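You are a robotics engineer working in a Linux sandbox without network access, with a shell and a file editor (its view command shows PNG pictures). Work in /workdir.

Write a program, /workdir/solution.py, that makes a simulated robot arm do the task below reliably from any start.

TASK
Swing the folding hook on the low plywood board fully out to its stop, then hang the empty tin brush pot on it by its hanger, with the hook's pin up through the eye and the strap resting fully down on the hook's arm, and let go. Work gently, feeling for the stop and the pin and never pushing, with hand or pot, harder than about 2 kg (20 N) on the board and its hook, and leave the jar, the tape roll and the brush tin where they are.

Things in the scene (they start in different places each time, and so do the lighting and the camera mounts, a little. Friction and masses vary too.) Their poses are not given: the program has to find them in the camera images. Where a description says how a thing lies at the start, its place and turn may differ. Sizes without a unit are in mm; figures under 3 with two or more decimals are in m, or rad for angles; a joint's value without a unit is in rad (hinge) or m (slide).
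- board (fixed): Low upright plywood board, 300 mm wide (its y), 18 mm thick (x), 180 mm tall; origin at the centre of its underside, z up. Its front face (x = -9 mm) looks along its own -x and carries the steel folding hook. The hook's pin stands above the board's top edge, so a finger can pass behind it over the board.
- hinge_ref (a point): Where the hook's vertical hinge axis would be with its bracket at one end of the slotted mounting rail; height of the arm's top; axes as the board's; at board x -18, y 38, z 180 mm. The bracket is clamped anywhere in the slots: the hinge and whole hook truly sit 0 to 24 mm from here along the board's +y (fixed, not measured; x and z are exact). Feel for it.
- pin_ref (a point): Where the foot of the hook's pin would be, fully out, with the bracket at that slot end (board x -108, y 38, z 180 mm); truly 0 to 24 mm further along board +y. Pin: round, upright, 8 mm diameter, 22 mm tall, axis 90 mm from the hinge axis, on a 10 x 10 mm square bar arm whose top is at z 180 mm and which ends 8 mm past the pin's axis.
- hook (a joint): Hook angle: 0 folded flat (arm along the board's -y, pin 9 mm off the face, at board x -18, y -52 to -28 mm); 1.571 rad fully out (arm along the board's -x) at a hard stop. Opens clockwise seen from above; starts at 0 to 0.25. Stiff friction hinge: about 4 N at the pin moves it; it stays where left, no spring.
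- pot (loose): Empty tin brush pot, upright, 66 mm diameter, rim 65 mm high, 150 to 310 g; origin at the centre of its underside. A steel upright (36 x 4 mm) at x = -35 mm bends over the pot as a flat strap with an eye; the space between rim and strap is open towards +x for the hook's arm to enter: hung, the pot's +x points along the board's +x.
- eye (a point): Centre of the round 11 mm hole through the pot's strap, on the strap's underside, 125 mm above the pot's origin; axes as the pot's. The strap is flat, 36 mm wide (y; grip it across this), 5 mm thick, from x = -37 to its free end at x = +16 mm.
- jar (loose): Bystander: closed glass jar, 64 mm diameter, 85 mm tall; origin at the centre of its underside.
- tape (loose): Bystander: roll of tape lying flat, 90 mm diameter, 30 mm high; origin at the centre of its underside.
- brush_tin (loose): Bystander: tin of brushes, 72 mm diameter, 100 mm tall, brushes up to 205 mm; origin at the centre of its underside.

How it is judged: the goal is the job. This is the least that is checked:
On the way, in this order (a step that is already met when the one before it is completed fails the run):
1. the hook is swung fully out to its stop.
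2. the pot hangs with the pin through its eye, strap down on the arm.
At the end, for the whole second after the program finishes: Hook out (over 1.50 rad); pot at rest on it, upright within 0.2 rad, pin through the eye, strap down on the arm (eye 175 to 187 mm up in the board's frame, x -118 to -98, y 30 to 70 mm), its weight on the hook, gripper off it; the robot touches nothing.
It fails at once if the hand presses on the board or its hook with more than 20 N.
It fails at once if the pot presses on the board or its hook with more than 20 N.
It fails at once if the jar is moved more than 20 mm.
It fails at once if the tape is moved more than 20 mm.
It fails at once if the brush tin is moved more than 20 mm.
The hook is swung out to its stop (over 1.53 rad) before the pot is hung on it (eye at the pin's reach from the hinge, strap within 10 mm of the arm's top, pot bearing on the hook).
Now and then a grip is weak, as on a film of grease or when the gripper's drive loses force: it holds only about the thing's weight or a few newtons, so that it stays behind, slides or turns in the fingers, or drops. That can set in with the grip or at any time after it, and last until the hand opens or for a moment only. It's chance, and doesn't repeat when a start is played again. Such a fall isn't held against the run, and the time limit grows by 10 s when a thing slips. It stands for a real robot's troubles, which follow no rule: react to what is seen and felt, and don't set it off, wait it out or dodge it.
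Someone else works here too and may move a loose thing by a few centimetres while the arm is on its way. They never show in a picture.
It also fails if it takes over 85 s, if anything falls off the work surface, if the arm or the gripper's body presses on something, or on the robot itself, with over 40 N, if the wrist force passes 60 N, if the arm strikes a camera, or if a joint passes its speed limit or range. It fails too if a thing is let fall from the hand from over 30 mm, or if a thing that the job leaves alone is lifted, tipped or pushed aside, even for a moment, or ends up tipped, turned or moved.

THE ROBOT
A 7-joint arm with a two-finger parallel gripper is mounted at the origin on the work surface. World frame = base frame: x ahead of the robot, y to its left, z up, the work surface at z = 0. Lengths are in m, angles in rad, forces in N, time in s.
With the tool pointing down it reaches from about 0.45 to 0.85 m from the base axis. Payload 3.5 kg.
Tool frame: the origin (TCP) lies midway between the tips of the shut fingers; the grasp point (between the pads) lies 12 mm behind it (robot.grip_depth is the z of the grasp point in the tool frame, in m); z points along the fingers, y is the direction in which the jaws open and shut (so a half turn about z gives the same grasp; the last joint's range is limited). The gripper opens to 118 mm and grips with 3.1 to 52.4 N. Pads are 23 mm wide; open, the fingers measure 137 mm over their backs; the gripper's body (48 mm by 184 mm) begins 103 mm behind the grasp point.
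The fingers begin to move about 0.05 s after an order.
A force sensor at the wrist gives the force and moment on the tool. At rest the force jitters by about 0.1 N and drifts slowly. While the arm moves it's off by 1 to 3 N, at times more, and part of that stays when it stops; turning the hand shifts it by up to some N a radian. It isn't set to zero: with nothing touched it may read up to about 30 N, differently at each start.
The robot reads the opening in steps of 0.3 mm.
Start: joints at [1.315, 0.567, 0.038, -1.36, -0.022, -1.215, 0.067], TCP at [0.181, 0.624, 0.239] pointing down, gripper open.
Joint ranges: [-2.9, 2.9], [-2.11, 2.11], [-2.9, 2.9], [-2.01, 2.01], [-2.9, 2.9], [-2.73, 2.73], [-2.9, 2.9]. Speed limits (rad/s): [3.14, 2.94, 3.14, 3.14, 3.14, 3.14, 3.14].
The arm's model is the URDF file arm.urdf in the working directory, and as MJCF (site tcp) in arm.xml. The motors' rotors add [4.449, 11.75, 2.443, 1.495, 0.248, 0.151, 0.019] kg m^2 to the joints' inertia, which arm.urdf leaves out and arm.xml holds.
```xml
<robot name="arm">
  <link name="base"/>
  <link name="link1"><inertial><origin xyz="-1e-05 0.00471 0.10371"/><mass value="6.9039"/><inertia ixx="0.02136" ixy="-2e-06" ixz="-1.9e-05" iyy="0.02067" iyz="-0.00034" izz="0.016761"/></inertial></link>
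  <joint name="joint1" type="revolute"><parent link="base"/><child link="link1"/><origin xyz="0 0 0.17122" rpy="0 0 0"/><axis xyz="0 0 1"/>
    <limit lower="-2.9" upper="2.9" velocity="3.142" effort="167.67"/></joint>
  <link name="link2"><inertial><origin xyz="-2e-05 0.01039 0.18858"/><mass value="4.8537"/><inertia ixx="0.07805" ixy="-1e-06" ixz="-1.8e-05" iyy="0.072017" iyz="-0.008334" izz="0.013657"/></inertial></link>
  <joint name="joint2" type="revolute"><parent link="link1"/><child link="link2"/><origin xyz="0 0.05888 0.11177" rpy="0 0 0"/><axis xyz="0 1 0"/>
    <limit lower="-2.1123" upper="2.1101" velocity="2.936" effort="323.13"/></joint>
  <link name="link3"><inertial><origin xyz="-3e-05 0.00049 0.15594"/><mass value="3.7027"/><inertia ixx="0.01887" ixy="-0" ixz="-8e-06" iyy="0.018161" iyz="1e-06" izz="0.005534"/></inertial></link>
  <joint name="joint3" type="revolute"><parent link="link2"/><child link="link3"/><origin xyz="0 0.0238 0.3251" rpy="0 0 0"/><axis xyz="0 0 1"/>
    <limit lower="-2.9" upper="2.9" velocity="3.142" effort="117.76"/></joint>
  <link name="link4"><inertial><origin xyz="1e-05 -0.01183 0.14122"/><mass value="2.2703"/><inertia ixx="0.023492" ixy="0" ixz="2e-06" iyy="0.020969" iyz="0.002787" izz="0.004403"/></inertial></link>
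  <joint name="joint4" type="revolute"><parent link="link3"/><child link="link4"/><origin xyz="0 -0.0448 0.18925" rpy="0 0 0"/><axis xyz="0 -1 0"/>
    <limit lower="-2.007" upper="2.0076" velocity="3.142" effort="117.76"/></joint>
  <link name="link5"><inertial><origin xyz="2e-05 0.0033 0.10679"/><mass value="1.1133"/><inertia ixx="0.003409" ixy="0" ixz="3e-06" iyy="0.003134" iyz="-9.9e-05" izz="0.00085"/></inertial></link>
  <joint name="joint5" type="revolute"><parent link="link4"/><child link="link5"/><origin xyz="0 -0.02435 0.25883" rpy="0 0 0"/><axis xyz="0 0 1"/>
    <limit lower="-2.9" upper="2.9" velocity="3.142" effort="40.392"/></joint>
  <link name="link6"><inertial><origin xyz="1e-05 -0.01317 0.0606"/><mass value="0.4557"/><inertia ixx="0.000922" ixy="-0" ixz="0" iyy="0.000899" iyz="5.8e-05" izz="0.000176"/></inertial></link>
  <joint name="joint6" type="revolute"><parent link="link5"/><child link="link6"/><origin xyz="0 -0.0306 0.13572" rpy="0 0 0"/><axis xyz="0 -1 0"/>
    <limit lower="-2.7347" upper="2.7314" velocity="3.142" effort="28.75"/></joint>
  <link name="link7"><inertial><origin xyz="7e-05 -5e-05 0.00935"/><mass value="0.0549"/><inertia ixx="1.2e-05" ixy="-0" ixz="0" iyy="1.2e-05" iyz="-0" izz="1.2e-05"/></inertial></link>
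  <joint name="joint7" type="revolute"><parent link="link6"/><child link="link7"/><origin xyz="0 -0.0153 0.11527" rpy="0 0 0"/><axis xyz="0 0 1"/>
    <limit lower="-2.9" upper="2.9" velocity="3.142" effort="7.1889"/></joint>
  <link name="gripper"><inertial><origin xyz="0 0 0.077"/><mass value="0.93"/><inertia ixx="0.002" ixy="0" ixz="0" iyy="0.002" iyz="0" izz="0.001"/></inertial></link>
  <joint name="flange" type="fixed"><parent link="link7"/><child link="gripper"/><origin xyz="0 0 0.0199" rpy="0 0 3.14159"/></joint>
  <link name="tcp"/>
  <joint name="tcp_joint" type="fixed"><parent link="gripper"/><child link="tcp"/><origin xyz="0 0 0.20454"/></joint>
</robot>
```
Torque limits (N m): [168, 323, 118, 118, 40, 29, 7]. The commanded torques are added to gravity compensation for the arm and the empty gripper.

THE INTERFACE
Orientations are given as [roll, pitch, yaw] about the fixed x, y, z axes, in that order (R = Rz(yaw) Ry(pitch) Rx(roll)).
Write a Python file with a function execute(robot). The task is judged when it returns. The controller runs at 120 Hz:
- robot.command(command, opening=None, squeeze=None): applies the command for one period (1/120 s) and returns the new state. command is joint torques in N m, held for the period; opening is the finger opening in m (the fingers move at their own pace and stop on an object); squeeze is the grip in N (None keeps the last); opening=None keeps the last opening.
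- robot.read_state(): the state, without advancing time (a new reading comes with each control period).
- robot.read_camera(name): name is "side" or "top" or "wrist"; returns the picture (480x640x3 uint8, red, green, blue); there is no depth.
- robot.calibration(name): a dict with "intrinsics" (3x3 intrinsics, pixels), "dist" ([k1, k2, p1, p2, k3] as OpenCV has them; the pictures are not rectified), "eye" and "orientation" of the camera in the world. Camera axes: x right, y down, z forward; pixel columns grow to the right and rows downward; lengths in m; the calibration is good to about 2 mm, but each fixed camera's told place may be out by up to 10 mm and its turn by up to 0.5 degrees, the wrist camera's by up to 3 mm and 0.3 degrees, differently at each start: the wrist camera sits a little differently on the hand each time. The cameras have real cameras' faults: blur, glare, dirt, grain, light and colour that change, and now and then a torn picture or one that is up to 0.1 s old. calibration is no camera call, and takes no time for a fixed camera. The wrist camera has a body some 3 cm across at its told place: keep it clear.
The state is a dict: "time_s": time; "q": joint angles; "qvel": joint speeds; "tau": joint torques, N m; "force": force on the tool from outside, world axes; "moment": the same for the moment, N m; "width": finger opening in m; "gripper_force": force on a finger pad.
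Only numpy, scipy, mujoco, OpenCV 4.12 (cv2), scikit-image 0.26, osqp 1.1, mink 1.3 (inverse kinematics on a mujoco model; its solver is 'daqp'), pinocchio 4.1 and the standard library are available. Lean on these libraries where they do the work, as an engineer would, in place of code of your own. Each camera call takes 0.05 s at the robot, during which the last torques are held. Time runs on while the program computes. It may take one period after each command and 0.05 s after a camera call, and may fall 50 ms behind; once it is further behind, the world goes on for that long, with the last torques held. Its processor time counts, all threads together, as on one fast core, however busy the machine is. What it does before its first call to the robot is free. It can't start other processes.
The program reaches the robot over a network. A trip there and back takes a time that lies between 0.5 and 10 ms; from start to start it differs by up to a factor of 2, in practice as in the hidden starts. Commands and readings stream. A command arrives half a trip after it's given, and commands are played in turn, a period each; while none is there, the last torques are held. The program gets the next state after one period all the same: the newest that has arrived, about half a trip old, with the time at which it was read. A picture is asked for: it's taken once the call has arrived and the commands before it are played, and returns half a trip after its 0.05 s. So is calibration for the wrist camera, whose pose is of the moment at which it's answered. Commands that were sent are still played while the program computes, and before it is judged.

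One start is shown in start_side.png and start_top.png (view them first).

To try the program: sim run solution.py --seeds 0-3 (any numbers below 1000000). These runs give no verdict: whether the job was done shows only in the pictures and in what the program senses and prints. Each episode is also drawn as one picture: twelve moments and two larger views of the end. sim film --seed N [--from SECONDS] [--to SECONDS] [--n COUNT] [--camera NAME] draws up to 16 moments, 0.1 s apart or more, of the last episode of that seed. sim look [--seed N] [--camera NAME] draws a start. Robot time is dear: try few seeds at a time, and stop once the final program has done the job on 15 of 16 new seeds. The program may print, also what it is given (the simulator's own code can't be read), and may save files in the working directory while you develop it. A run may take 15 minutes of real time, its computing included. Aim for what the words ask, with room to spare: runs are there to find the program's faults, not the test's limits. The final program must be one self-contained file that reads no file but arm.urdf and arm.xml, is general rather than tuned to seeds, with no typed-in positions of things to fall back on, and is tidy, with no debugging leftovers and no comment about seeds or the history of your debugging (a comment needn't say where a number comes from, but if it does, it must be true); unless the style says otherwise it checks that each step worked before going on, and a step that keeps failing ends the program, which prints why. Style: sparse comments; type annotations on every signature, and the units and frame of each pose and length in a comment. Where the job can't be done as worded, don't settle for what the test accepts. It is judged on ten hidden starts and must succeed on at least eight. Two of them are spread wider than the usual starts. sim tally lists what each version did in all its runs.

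View /workdir/start_side.png

View /workdir/start_top.png

```bash
cd /workdir; ls -la; cat arm.xml; sim --help; sim run --help; sim look --help; sim film --help; nproc
```

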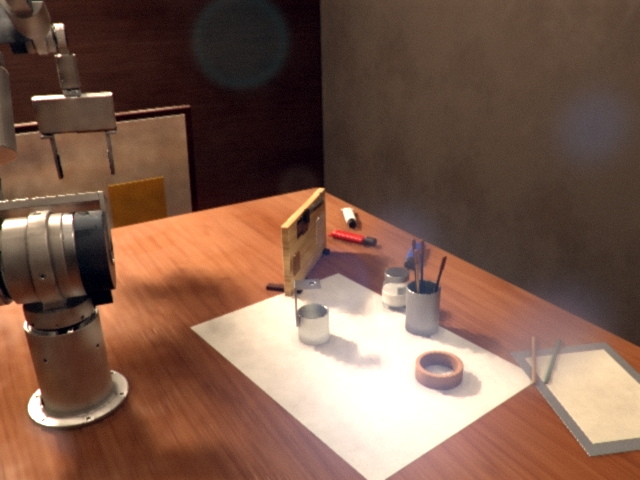

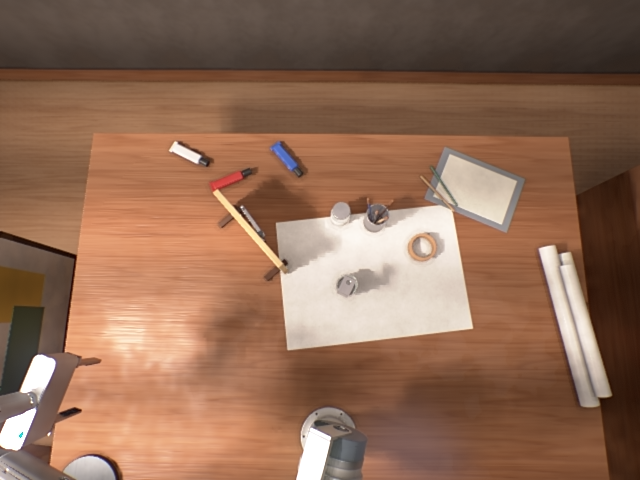

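```text
total 724
drwxr-xr-x  3 agent agent   4096 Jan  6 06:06 .
drwxr-xr-x 23 root  root    4096 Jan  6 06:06 ..
-rw-r--r--  1 agent agent   3471 Jan  1  1970 arm.urdf
-rw-r--r--  1 agent agent   2404 Jan  1  1970 arm.xml
drwxr-xr-x  2 agent agent   4096 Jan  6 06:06 pics
-rw-r--r--  1 agent agent 432872 Jan  1  1970 start_side.png
-rw-r--r--  1 agent agent 285383 Jan  1  1970 start_top.png
<mujoco model="arm">
  <compiler angle="radian" eulerseq="XYZ"/>
  <worldbody>
    <body name="link1" pos="0 0 0.17122" euler="0 0 0">
      <joint name="joint1" axis="0 0 1" range="-2.9 2.9" armature="4.45"/>
      <inertial pos="-1e-05 0.00471 0.10371" mass="6.9039" fullinertia="0.02136 0.02067 0.016761 -2e-06 -1.9e-05 -0.00034"/>
      <body name="link2" pos="0 0.05888 0.11177" euler="0 0 0">
        <joint name="joint2" axis="0 1 0" range="-2.1123 2.1101" armature="11.7"/>
        <inertial pos="-2e-05 0.01039 0.18858" mass="4.8537" fullinertia="0.07805 0.072017 0.013657 -1e-06 -1.8e-05 -0.008334"/>
        <body name="link3" pos="0 0.0238 0.3251" euler="0 0 0">
          <joint name="joint3" axis="0 0 1" range="-2.9 2.9" armature="2.44"/>
          <inertial pos="-3e-05 0.00049 0.15594" mass="3.7027" fullinertia="0.01887 0.018161 0.005534 -0 -8e-06 1e-06"/>
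          <body name="link4" pos="0 -0.0448 0.18925" euler="0 0 0">
            <joint name="joint4" axis="0 -1 0" range="-2.007 2.0076" armature="1.5"/>
            <inertial pos="1e-05 -0.01183 0.14122" mass="2.2703" fullinertia="0.023492 0.020969 0.004403 0 2e-06 0.002787"/>
            <body name="link5" pos="0 -0.02435 0.25883" euler="0 0 0">
              <joint name="joint5" axis="0 0 1" range="-2.9 2.9" armature="0.248"/>
              <inertial pos="2e-05 0.0033 0.10679" mass="1.1133" fullinertia="0.003409 0.003134 0.00085 0 3e-06 -9.9e-05"/>
              <body name="link6" pos="0 -0.0306 0.13572" euler="0 0 0">
                <joint name="joint6" axis="0 -1 0" range="-2.7347 2.7314" armature="0.151"/>
                <inertial pos="1e-05 -0.01317 0.0606" mass="0.4557" fullinertia="0.000922 0.000899 0.000176 -0 0 5.8e-05"/>
                <body name="link7" pos="0 -0.0153 0.11527" euler="0 0 0">
                  <joint name="joint7" axis="0 0 1" range="-2.9 2.9" armature="0.0186"/>
                  <inertial pos="7e-05 -5e-05 0.00935" mass="0.0549" fullinertia="1.2e-05 1.2e-05 1.2e-05 -0 0 -0"/>
                  <body name="gripper" pos="0 0 0.0199" euler="0 0 3.14159">
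                    <inertial pos="0 0 0.077" mass="0.93" diaginertia="0.002 0.002 0.001"/>
                    <site name="tcp" pos="0 0 0.20454"/>
                  </body>
                </body>
              </body>
            </body>
          </body>
        </body>
      </body>
    </body>
  </worldbody>
</mujoco>usage: sim [-h] {run,look,film,tally} ...

positional arguments:
  {run,look,film,tally}

options:
  -h, --help            show this help message and exit
usage: sim run [-h] [--seeds SEEDS] [--film] program

positional arguments:
  program

options:
  -h, --help     show this help message and exit
  --seeds SEEDS
  --film
usage: sim look [-h] [--seed SEED] [--camera CAMERA]

options:
  -h, --help       show this help message and exit
  --seed SEED
  --camera CAMERA
usage: sim film [-h] [--seed SEED] [--from START] [--to STOP] [--n N]
                [--camera CAMERA]

options:
  -h, --help       show this help message and exit
  --seed SEED
  --from START
  --to STOP
  --n N
  --camera CAMERA
4
```

```bash
cd /workdir; for s in 1 2 3; do sim look --seed $s; done; sim look --seed 1 --camera wrist; ls pics; python -V; python -c "import matplotlib; print('mpl')"
```

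```text
picture: /workdir/pics/look_1.png
picture: /workdir/pics/look_2.png
picture: /workdir/pics/look_3.png
picture: /workdir/pics/look_4.png
look_1.png
look_2.png
look_3.png
look_4.png
Python 3.13.15
Traceback (most recent call last):
  File "<string>", line 1, in <module>
    import matplotlib; print('mpl')
    ^^^^^^^^^^^^^^^^^
ModuleNotFoundError: No module named 'matplotlib'
```

View /workdir/pics/look_1.png

View /workdir/pics/look_2.png

View /workdir/pics/look_3.png

View /workdir/pics/look_4.png

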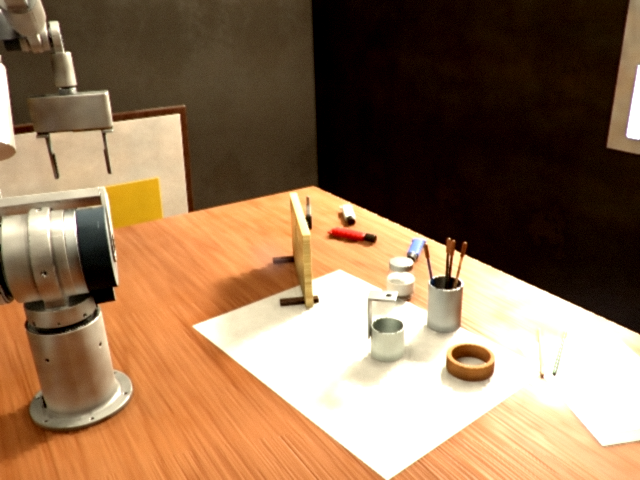

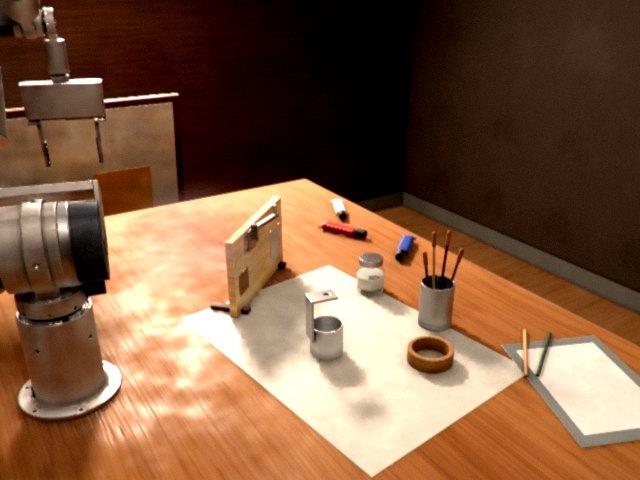

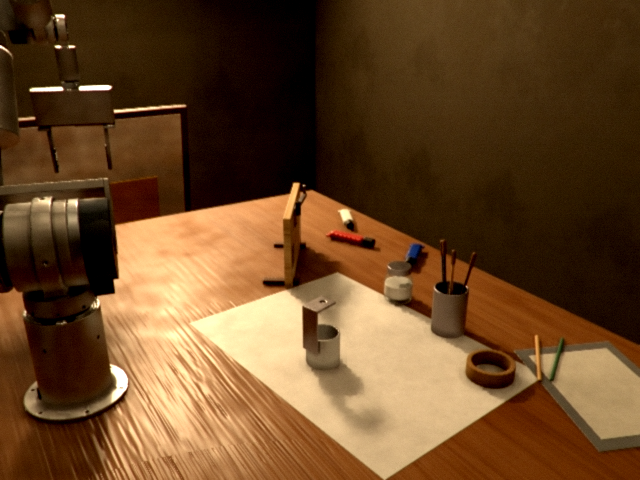

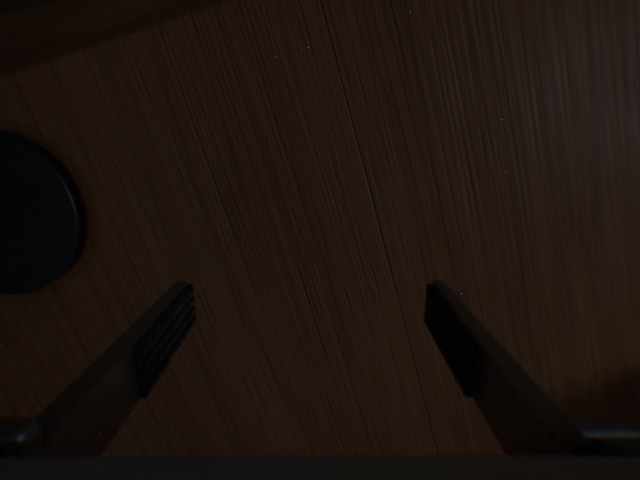

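```bash
cd /workdir; for s in 1 2 3 4 5 6 7 8 9 10 11 12; do sim look --seed $s --camera top; done >/dev/null; python -c "
import cv2,numpy as np
ims=[cv2.imread(f'pics/look_{i}.png')[110:400,130:530] for i in range(5,17)]
cv2.imwrite('m.png',np.vstack([np.hstack(ims[i:i+4]) for i in (0,4,8)]))"
mkdir -p dev; cat > dev/probe.py <<'E'
import numpy as np, time
def execute(robot):
    np.set_printoptions(precision=4,suppress=True)
    print(robot.read_state(), robot.grip_depth, [a for a in dir(robot) if not a.startswith('_')])
    for n in ('side','top','wrist'): print(n, robot.calibration(n))
    for i in range(10):
        s=robot.command(np.zeros(7)); print(s['time_s'],s['q'],s['qvel'],s['force'],s['moment'],s['tau'])
E
sim run dev/probe.py --seeds 1
```

View /workdir/m.png

```text
seed 1: ran (1.4 s)
  peaks (forces smoothed over 0.04 s; joint_speed as a share of its limit): {'wrist_N': 0.03, 'joint_speed': 0.0}
  printed:
    {'time_s': 0.0, 'q': array([ 1.3148,  0.5674,  0.0386, -1.3606, -0.022 , -1.2153,  0.067 ]), 'qvel': array([-0.0009, -0.    ,  0.0011,  0.0008,  0.0006,  0.0008,  0.0004]), 'tau': array([ -0.0239, -39.2746,  -1.6439,  11.8726,  -0.5457,   0.0101,
             0.0261]), 'force': array([ 0.7309, -5.1558, -2.2744]), 'moment': array([-0.0544,  0.0078, -0.0542]), 'gripper_force': 0.0, 'width': 0.11801099999999999} -0.0115 ['PlanningError', 'calibration', 'command', 'grip_depth', 'read_camera', 'read_state']
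    side {'intrinsics': array([[605.0667,   0.    , 336.3   ],
           [  0.    , 605.0667, 253.7667],
           [  0.    ,   0.    ,   1.    ]]), 'dist': array([-0.0024,  0.    ,  0.    ,  0.    ,  0.    ]), 'eye': array([-0.091 , -0.9996,  0.6561]), 'orientation': array([-1.9866,  0.0256, -0.5838])}
    top {'intrinsics': array([[390.7 ,   0.  , 324.14],
           [  0.  , 390.15, 242.49],
           [  0.  ,   0.  ,   1.  ]]), 'dist': array([-0.0551,  0.0623, -0.0006,  0.0009, -0.0206]), 'eye': array([0.318 , 0.0289, 1.2639]), 'orientation': array([-2.9318,  0.0121, -1.6114])}
    wrist {'intrinsics': array([[388.8 ,   0.  , 320.45],
           [  0.  , 388.44, 241.48],
           [  0.  ,   0.  ,   1.  ]]), 'dist': array([-0.0533,  0.0614, -0.0001,  0.0003, -0.0201]), 'eye': array([0.2079, 0.7028, 0.4215]), 'orientation': array([ 2.8672,  0.0002, -0.2829])}
    0.0167 [ 1.3148  0.5674  0.0386 -1.3606 -0.022  -1.2153  0.067 ] [ 0.0006 -0.0003 -0.0001 -0.0007 -0.0007 -0.0003 -0.0007] [ 0.7685 -5.404  -2.3219] [-0.0533  0.0136 -0.0579] [  0.0197 -39.3692  -1.6272  11.9854  -0.585   -0.0072   0.0278]
    0.025 [ 1.3148  0.5674  0.0386 -1.3606 -0.022  -1.2153  0.067 ] [ 0.0001 -0.0004  0.0002 -0.0006 -0.0006  0.0004  0.0007] [ 0.817  -5.1775 -2.3831] [-0.0665  0.0206 -0.0513] [ -0.0015 -39.3974  -1.6902  11.9865  -0.5385   0.0285   0.0254]
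    0.0333 [ 1.3148  0.5674  0.0386 -1.3606 -0.022  -1.2153  0.067 ] [-0.0008 -0.      0.0004 -0.0001  0.0002 -0.0006  0.0004] [ 0.7001 -5.1847 -2.1306] [-0.0671  0.01   -0.0525] [  0.0052 -39.3624  -1.6533  11.9416  -0.5609   0.015    0.0142]
    0.0417 [ 1.3148  0.5674  0.0386 -1.3606 -0.022  -1.2153  0.067 ] [-0.0006 -0.0006 -0.0002  0.0002 -0.0007  0.0005  0.0002] [ 0.5832 -5.1339 -2.1648] [-0.0535  0.0116 -0.064 ] [  0.027  -39.3223  -1.6788  11.9729  -0.5691   0.002    0.0362]
    0.05 [ 1.3148  0.5674  0.0386 -1.3606 -0.022  -1.2153  0.067 ] [-0.0004  0.0002 -0.0001  0.0001  0.0008  0.0002 -0.0002] [ 0.7224 -5.1586 -2.1556] [-0.0545  0.016  -0.0588] [  0.0178 -39.3878  -1.6834  11.9531  -0.5741   0.0014   0.0393]
    0.0583 [ 1.3148  0.5674  0.0386 -1.3606 -0.022  -1.2153  0.067 ] [-0.0004  0.0005 -0.0004 -0.0001 -0.0003 -0.0001 -0.0001] [ 0.8545 -5.1539 -2.1983] [-0.0634  0.011  -0.0521] [  0.026  -39.4057  -1.6783  11.9334  -0.5722   0.0347   0.0184]
    0.0667 [ 1.3148  0.5674  0.0386 -1.3606 -0.022  -1.2153  0.067 ] [ 0.0006 -0.0012 -0.0001 -0.0007 -0.0006  0.     -0.0003] [ 0.7331 -5.1232 -2.2727] [-0.0614  0.0083 -0.0543] [  0.0047 -39.321   -1.6617  11.9363  -0.5375   0.0116  -0.0416]
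    0.075 [ 1.3148  0.5674  0.0386 -1.3606 -0.022  -1.2153  0.067 ] [-0.0012  0.0008 -0.0001  0.0003  0.      0.0001 -0.0005] [ 0.8378 -5.1364 -2.3164] [-0.0632  0.016  -0.0631] [  0.0117 -39.3567  -1.6393  11.9292  -0.5727   0.0091   0.0107]
    0.0833 [ 1.3148  0.5674  0.0386 -1.3606 -0.022  -1.2153  0.067 ] [-0.0005 -0.0007 -0.0005  0.0005 -0.0001  0.001   0.0002] [ 0.6512 -5.0614 -2.3383] [-0.0516  0.0237 -0.0538] [ -0.0275 -39.3633  -1.6673  11.954   -0.5928   0.0107  -0.0124]
    0.0917 [ 1.3148  0.5674  0.0386 -1.3606 -0.022  -1.2153  0.067 ] [ 0.0003  0.0001  0.0003 -0.      0.0008 -0.0009 -0.0013] [ 0.7822 -5.2629 -2.2983] [-0.0544  0.016  -0.054 ] [ -0.0146 -39.3586  -1.6365  11.9194  -0.5418   0.0253   0.0033]
seed 1 drawn, picture: /workdir/pics/film_1_1.png
1 run
```

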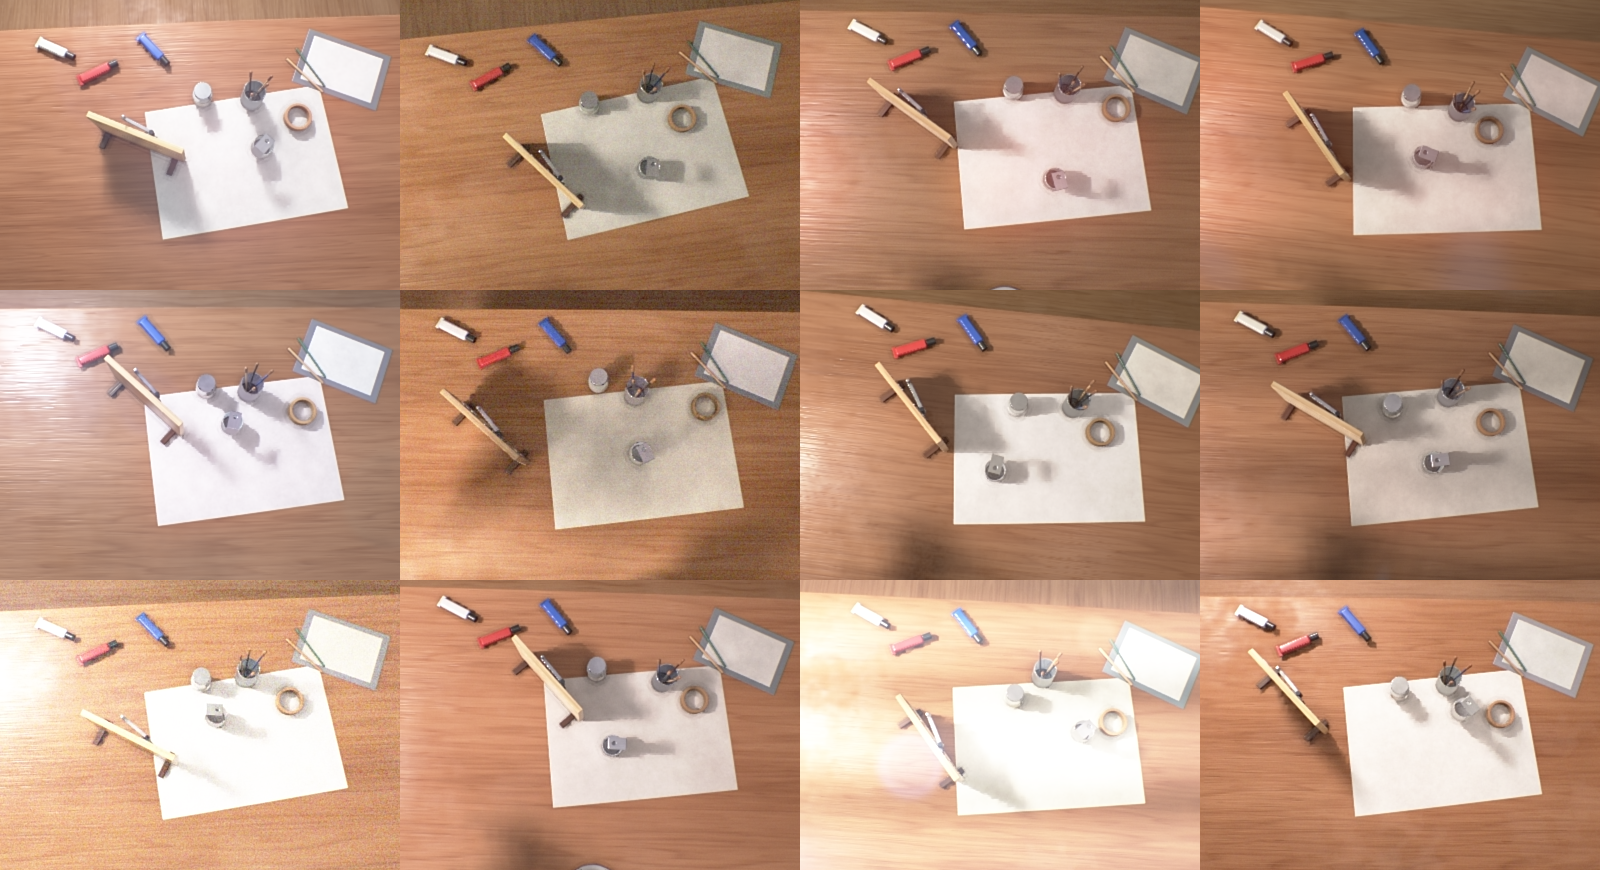

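```bash
cd /workdir; mkdir -p data; cat > dev/survey.py <<'E'
import numpy as np, mujoco, pickle, time, os
from scipy.spatial.transform import Rotation as Rot
DT=1/120
def down(yaw):
    c,s=np.cos(yaw),np.sin(yaw)
    return np.array([[c,s,0],[s,-c,0],[0,0,-1.]])
class Arm:
    def __init__(s,robot):
        s.m=mujoco.MjModel.from_xml_path('arm.xml'); s.m.opt.gravity[:]=0; s.d=mujoco.MjData(s.m)
        s.r=robot; s.s=robot.read_state(); s.q=s.s['q'].copy(); s.qd=np.zeros(7); s.I=np.zeros(7); s.log=[]
        s.p,R,_=s.fk(s.q); s.yaw=np.arctan2(R[1,0],R[0,0]); print('R',R,s.yaw)
    def fk(s,q):
        s.d.qpos[:]=q; mujoco.mj_kinematics(s.m,s.d); mujoco.mj_comPos(s.m,s.d)
        J=np.zeros((6,7)); mujoco.mj_jacSite(s.m,s.d,J[:3],J[3:],0)
        return s.d.site_xpos[0].copy(), s.d.site_xmat[0].reshape(3,3).copy(), J
    def step(s,p,yaw,opening=None):
        q=s.q.copy()
        for i in range(2):
            x,R,J=s.fk(q); e=np.r_[p-x,Rot.from_matrix(down(yaw)@R.T).as_rotvec()]
            idx=[0,1,3,4,5,6]; q[idx]+=np.linalg.solve(J[:,idx],e)
        qd=(q-s.q)/DT; qdd=np.clip((qd-s.qd)/DT,-15,15)
        e=s.q-s.s['q']-s.qd*DT; ed=s.qd-s.s['qvel']
        s.d.qpos[:]=s.s['q']; s.d.qvel[:]=qd; mujoco.mj_forward(s.m,s.d)
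        M=np.zeros((7,7)); mujoco.mj_fullM(s.m,M,s.d.qM) if hasattr(s.d,'qM') else mujoco.mj_fullM(s.m,s.d,M)
        w=22
        s.I+=M@(w*w*3*e)*DT
        ff=M@qdd+s.d.qfrc_bias
        tau=ff+M@(w*w*e+1.6*w*ed)+s.I
        s.q,s.qd,s.p,s.yaw=q,qd,p,yaw
        s.s=s.r.command(tau,opening)
        s.log.append(np.r_[s.s['time_s'],q,qd,s.s['q'],s.s['qvel'],tau,ff,s.s['force'],s.s['moment'],p-s.fk(s.s['q'])[0],s.s['tau']])
    def move(s,p,yaw,T,opening=None):
        p0,y0=s.p.copy(),s.yaw; n=int(T/DT)
        for i in range(1,n+1):
            u=i/n; u=u**3*(10-15*u+6*u*u); s.step(p0+(np.array(p)-p0)*u,y0+(yaw-y0)*u,opening)
        for i in range(30): s.step(s.p,s.yaw)
def execute(robot):
    np.set_printoptions(precision=4,suppress=True)
    a=Arm(robot); shots=[]
    def shot(n):
        robot.command(np.zeros(7))
        im=robot.read_camera(n); c=robot.calibration(n); st=robot.read_state(); p,R,_=a.fk(st['q'])
        shots.append(dict(name=n,im=im,cal=c,p=p,R=R,width=st['width'])); a.s=st
        if n=='wrist': print(st['time_s'],(p-a.p)*1e3,R.T@(c['eye']-p),Rot.from_matrix(R.T@Rot.from_euler('xyz',c['orientation']).as_matrix()).as_euler('xyz'))
    shot('top'); shot('side'); shot('wrist')
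    y0=a.yaw-1.24
    a.move([0.181,0.624,0.32],a.yaw,0.6)
    for p,y,T,o in [([.56,.22,.32],0.4,2,.118),([.56,.22,.26],-0.8,1.3,.04),([.56,.22,.26],2.3,2.5,0.0),([.55,-.08,.36],-0.3,2.5,.06),([.55,-.08,.24],-0.8,1,.06)]:
        a.move(p,y0+y,T,o); shot('wrist')
    k=len([f for f in os.listdir('data') if f.startswith('s')])
    pickle.dump(dict(shots=shots,log=np.array(a.log)),open(f'data/s{int(time.time()*1000)}.pk','wb'))
E
sim run dev/survey.py --seeds 1; ls data
```

```text
seed 1: stopped at 0.21 s: the program stopped with an error, or used up its computing time (0.21 s)
  peaks (forces smoothed over 0.04 s; joint_speed as a share of its limit): {'wrist_N': 0.02, 'joint_speed': 0.0}
  printed:
    Traceback (most recent call last):
      File "/workdir/dev/survey.py", line 47, in execute
        a.move([0.181,0.624,0.32],a.yaw,0.6)
        ~~~~~~^^^^^^^^^^^^^^^^^^^^^^^^^^^^^^
      File "/workdir/dev/survey.py", line 35, in move
        u=i/n; u=u**3*(10-15*u+6*u*u); s.step(p0+(np.array(p)-p0)*u,y0+(yaw-y0)*u,opening)
                                       ~~~~~~^^^^^^^^^^^^^^^^^^^^^^^^^^^^^^^^^^^^^^^^^^^^^
      File "/workdir/dev/survey.py", line 24, in step
        M=np.zeros((7,7)); mujoco.mj_fullM(s.m,M,s.d.qM) if hasattr(s.d,'qM') else mujoco.mj_fullM(s.m,s.d,M)
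                           ~~~~~~~~~~~~~~~^^^^^^^^^^^^^^
    TypeError: mj_fullM(): incompatible function arguments. The following argument types are supported:
        1. (m: mujoco._structs.MjModel, d: mujoco._structs.MjData, dst: typing.Annotated[numpy.typing.NDArray[numpy.float64], "[m, n]", "flags.writeable", "flags.c_contiguous"]) -> None
    
    Invoked with: <mujoco._structs.MjModel object at 0x7f9e235cd470>, array([[0., 0., 0., 0., 0., 0., 0.],
           [0., 0., 0., 0., 0., 0., 0.],
           [0., 0., 0., 0., 0., 0., 0.],
           [0., 0., 0., 0., 0., 0., 0.],
           [0., 0., 0., 0., 0., 0., 0.],
           [0., 0., 0., 0., 0., 0., 0.],
           [0., 0., 0., 0., 0., 0., 0.]]), array([ 6.3037, 14.7361, -0.2208,  3.0137,  0.163 ,  0.8524,  2.053 ,
           -0.0008, -0.5965, -0.0014,  0.2935, -0.0302,  0.1084,  0.0341,
            0.1392,  0.1983, -0.0037,  0.0789,  0.0242,  0.0211,  0.0101,
            0.0196, -0.    ,  0.0004,  0.    , -0.0009, -0.    , -0.001 ])
    R [[ 0.279   0.9603 -0.0004]
     [ 0.9603 -0.279  -0.0013]
     [-0.0013 -0.     -1.    ]] 1.2880560554225495
    0.2083 [ 0.0019 -0.0011  0.0056] [ 0.0829  0.0035 -0.1839] [-0.273  -0.0001  1.571 ]
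1 run
```

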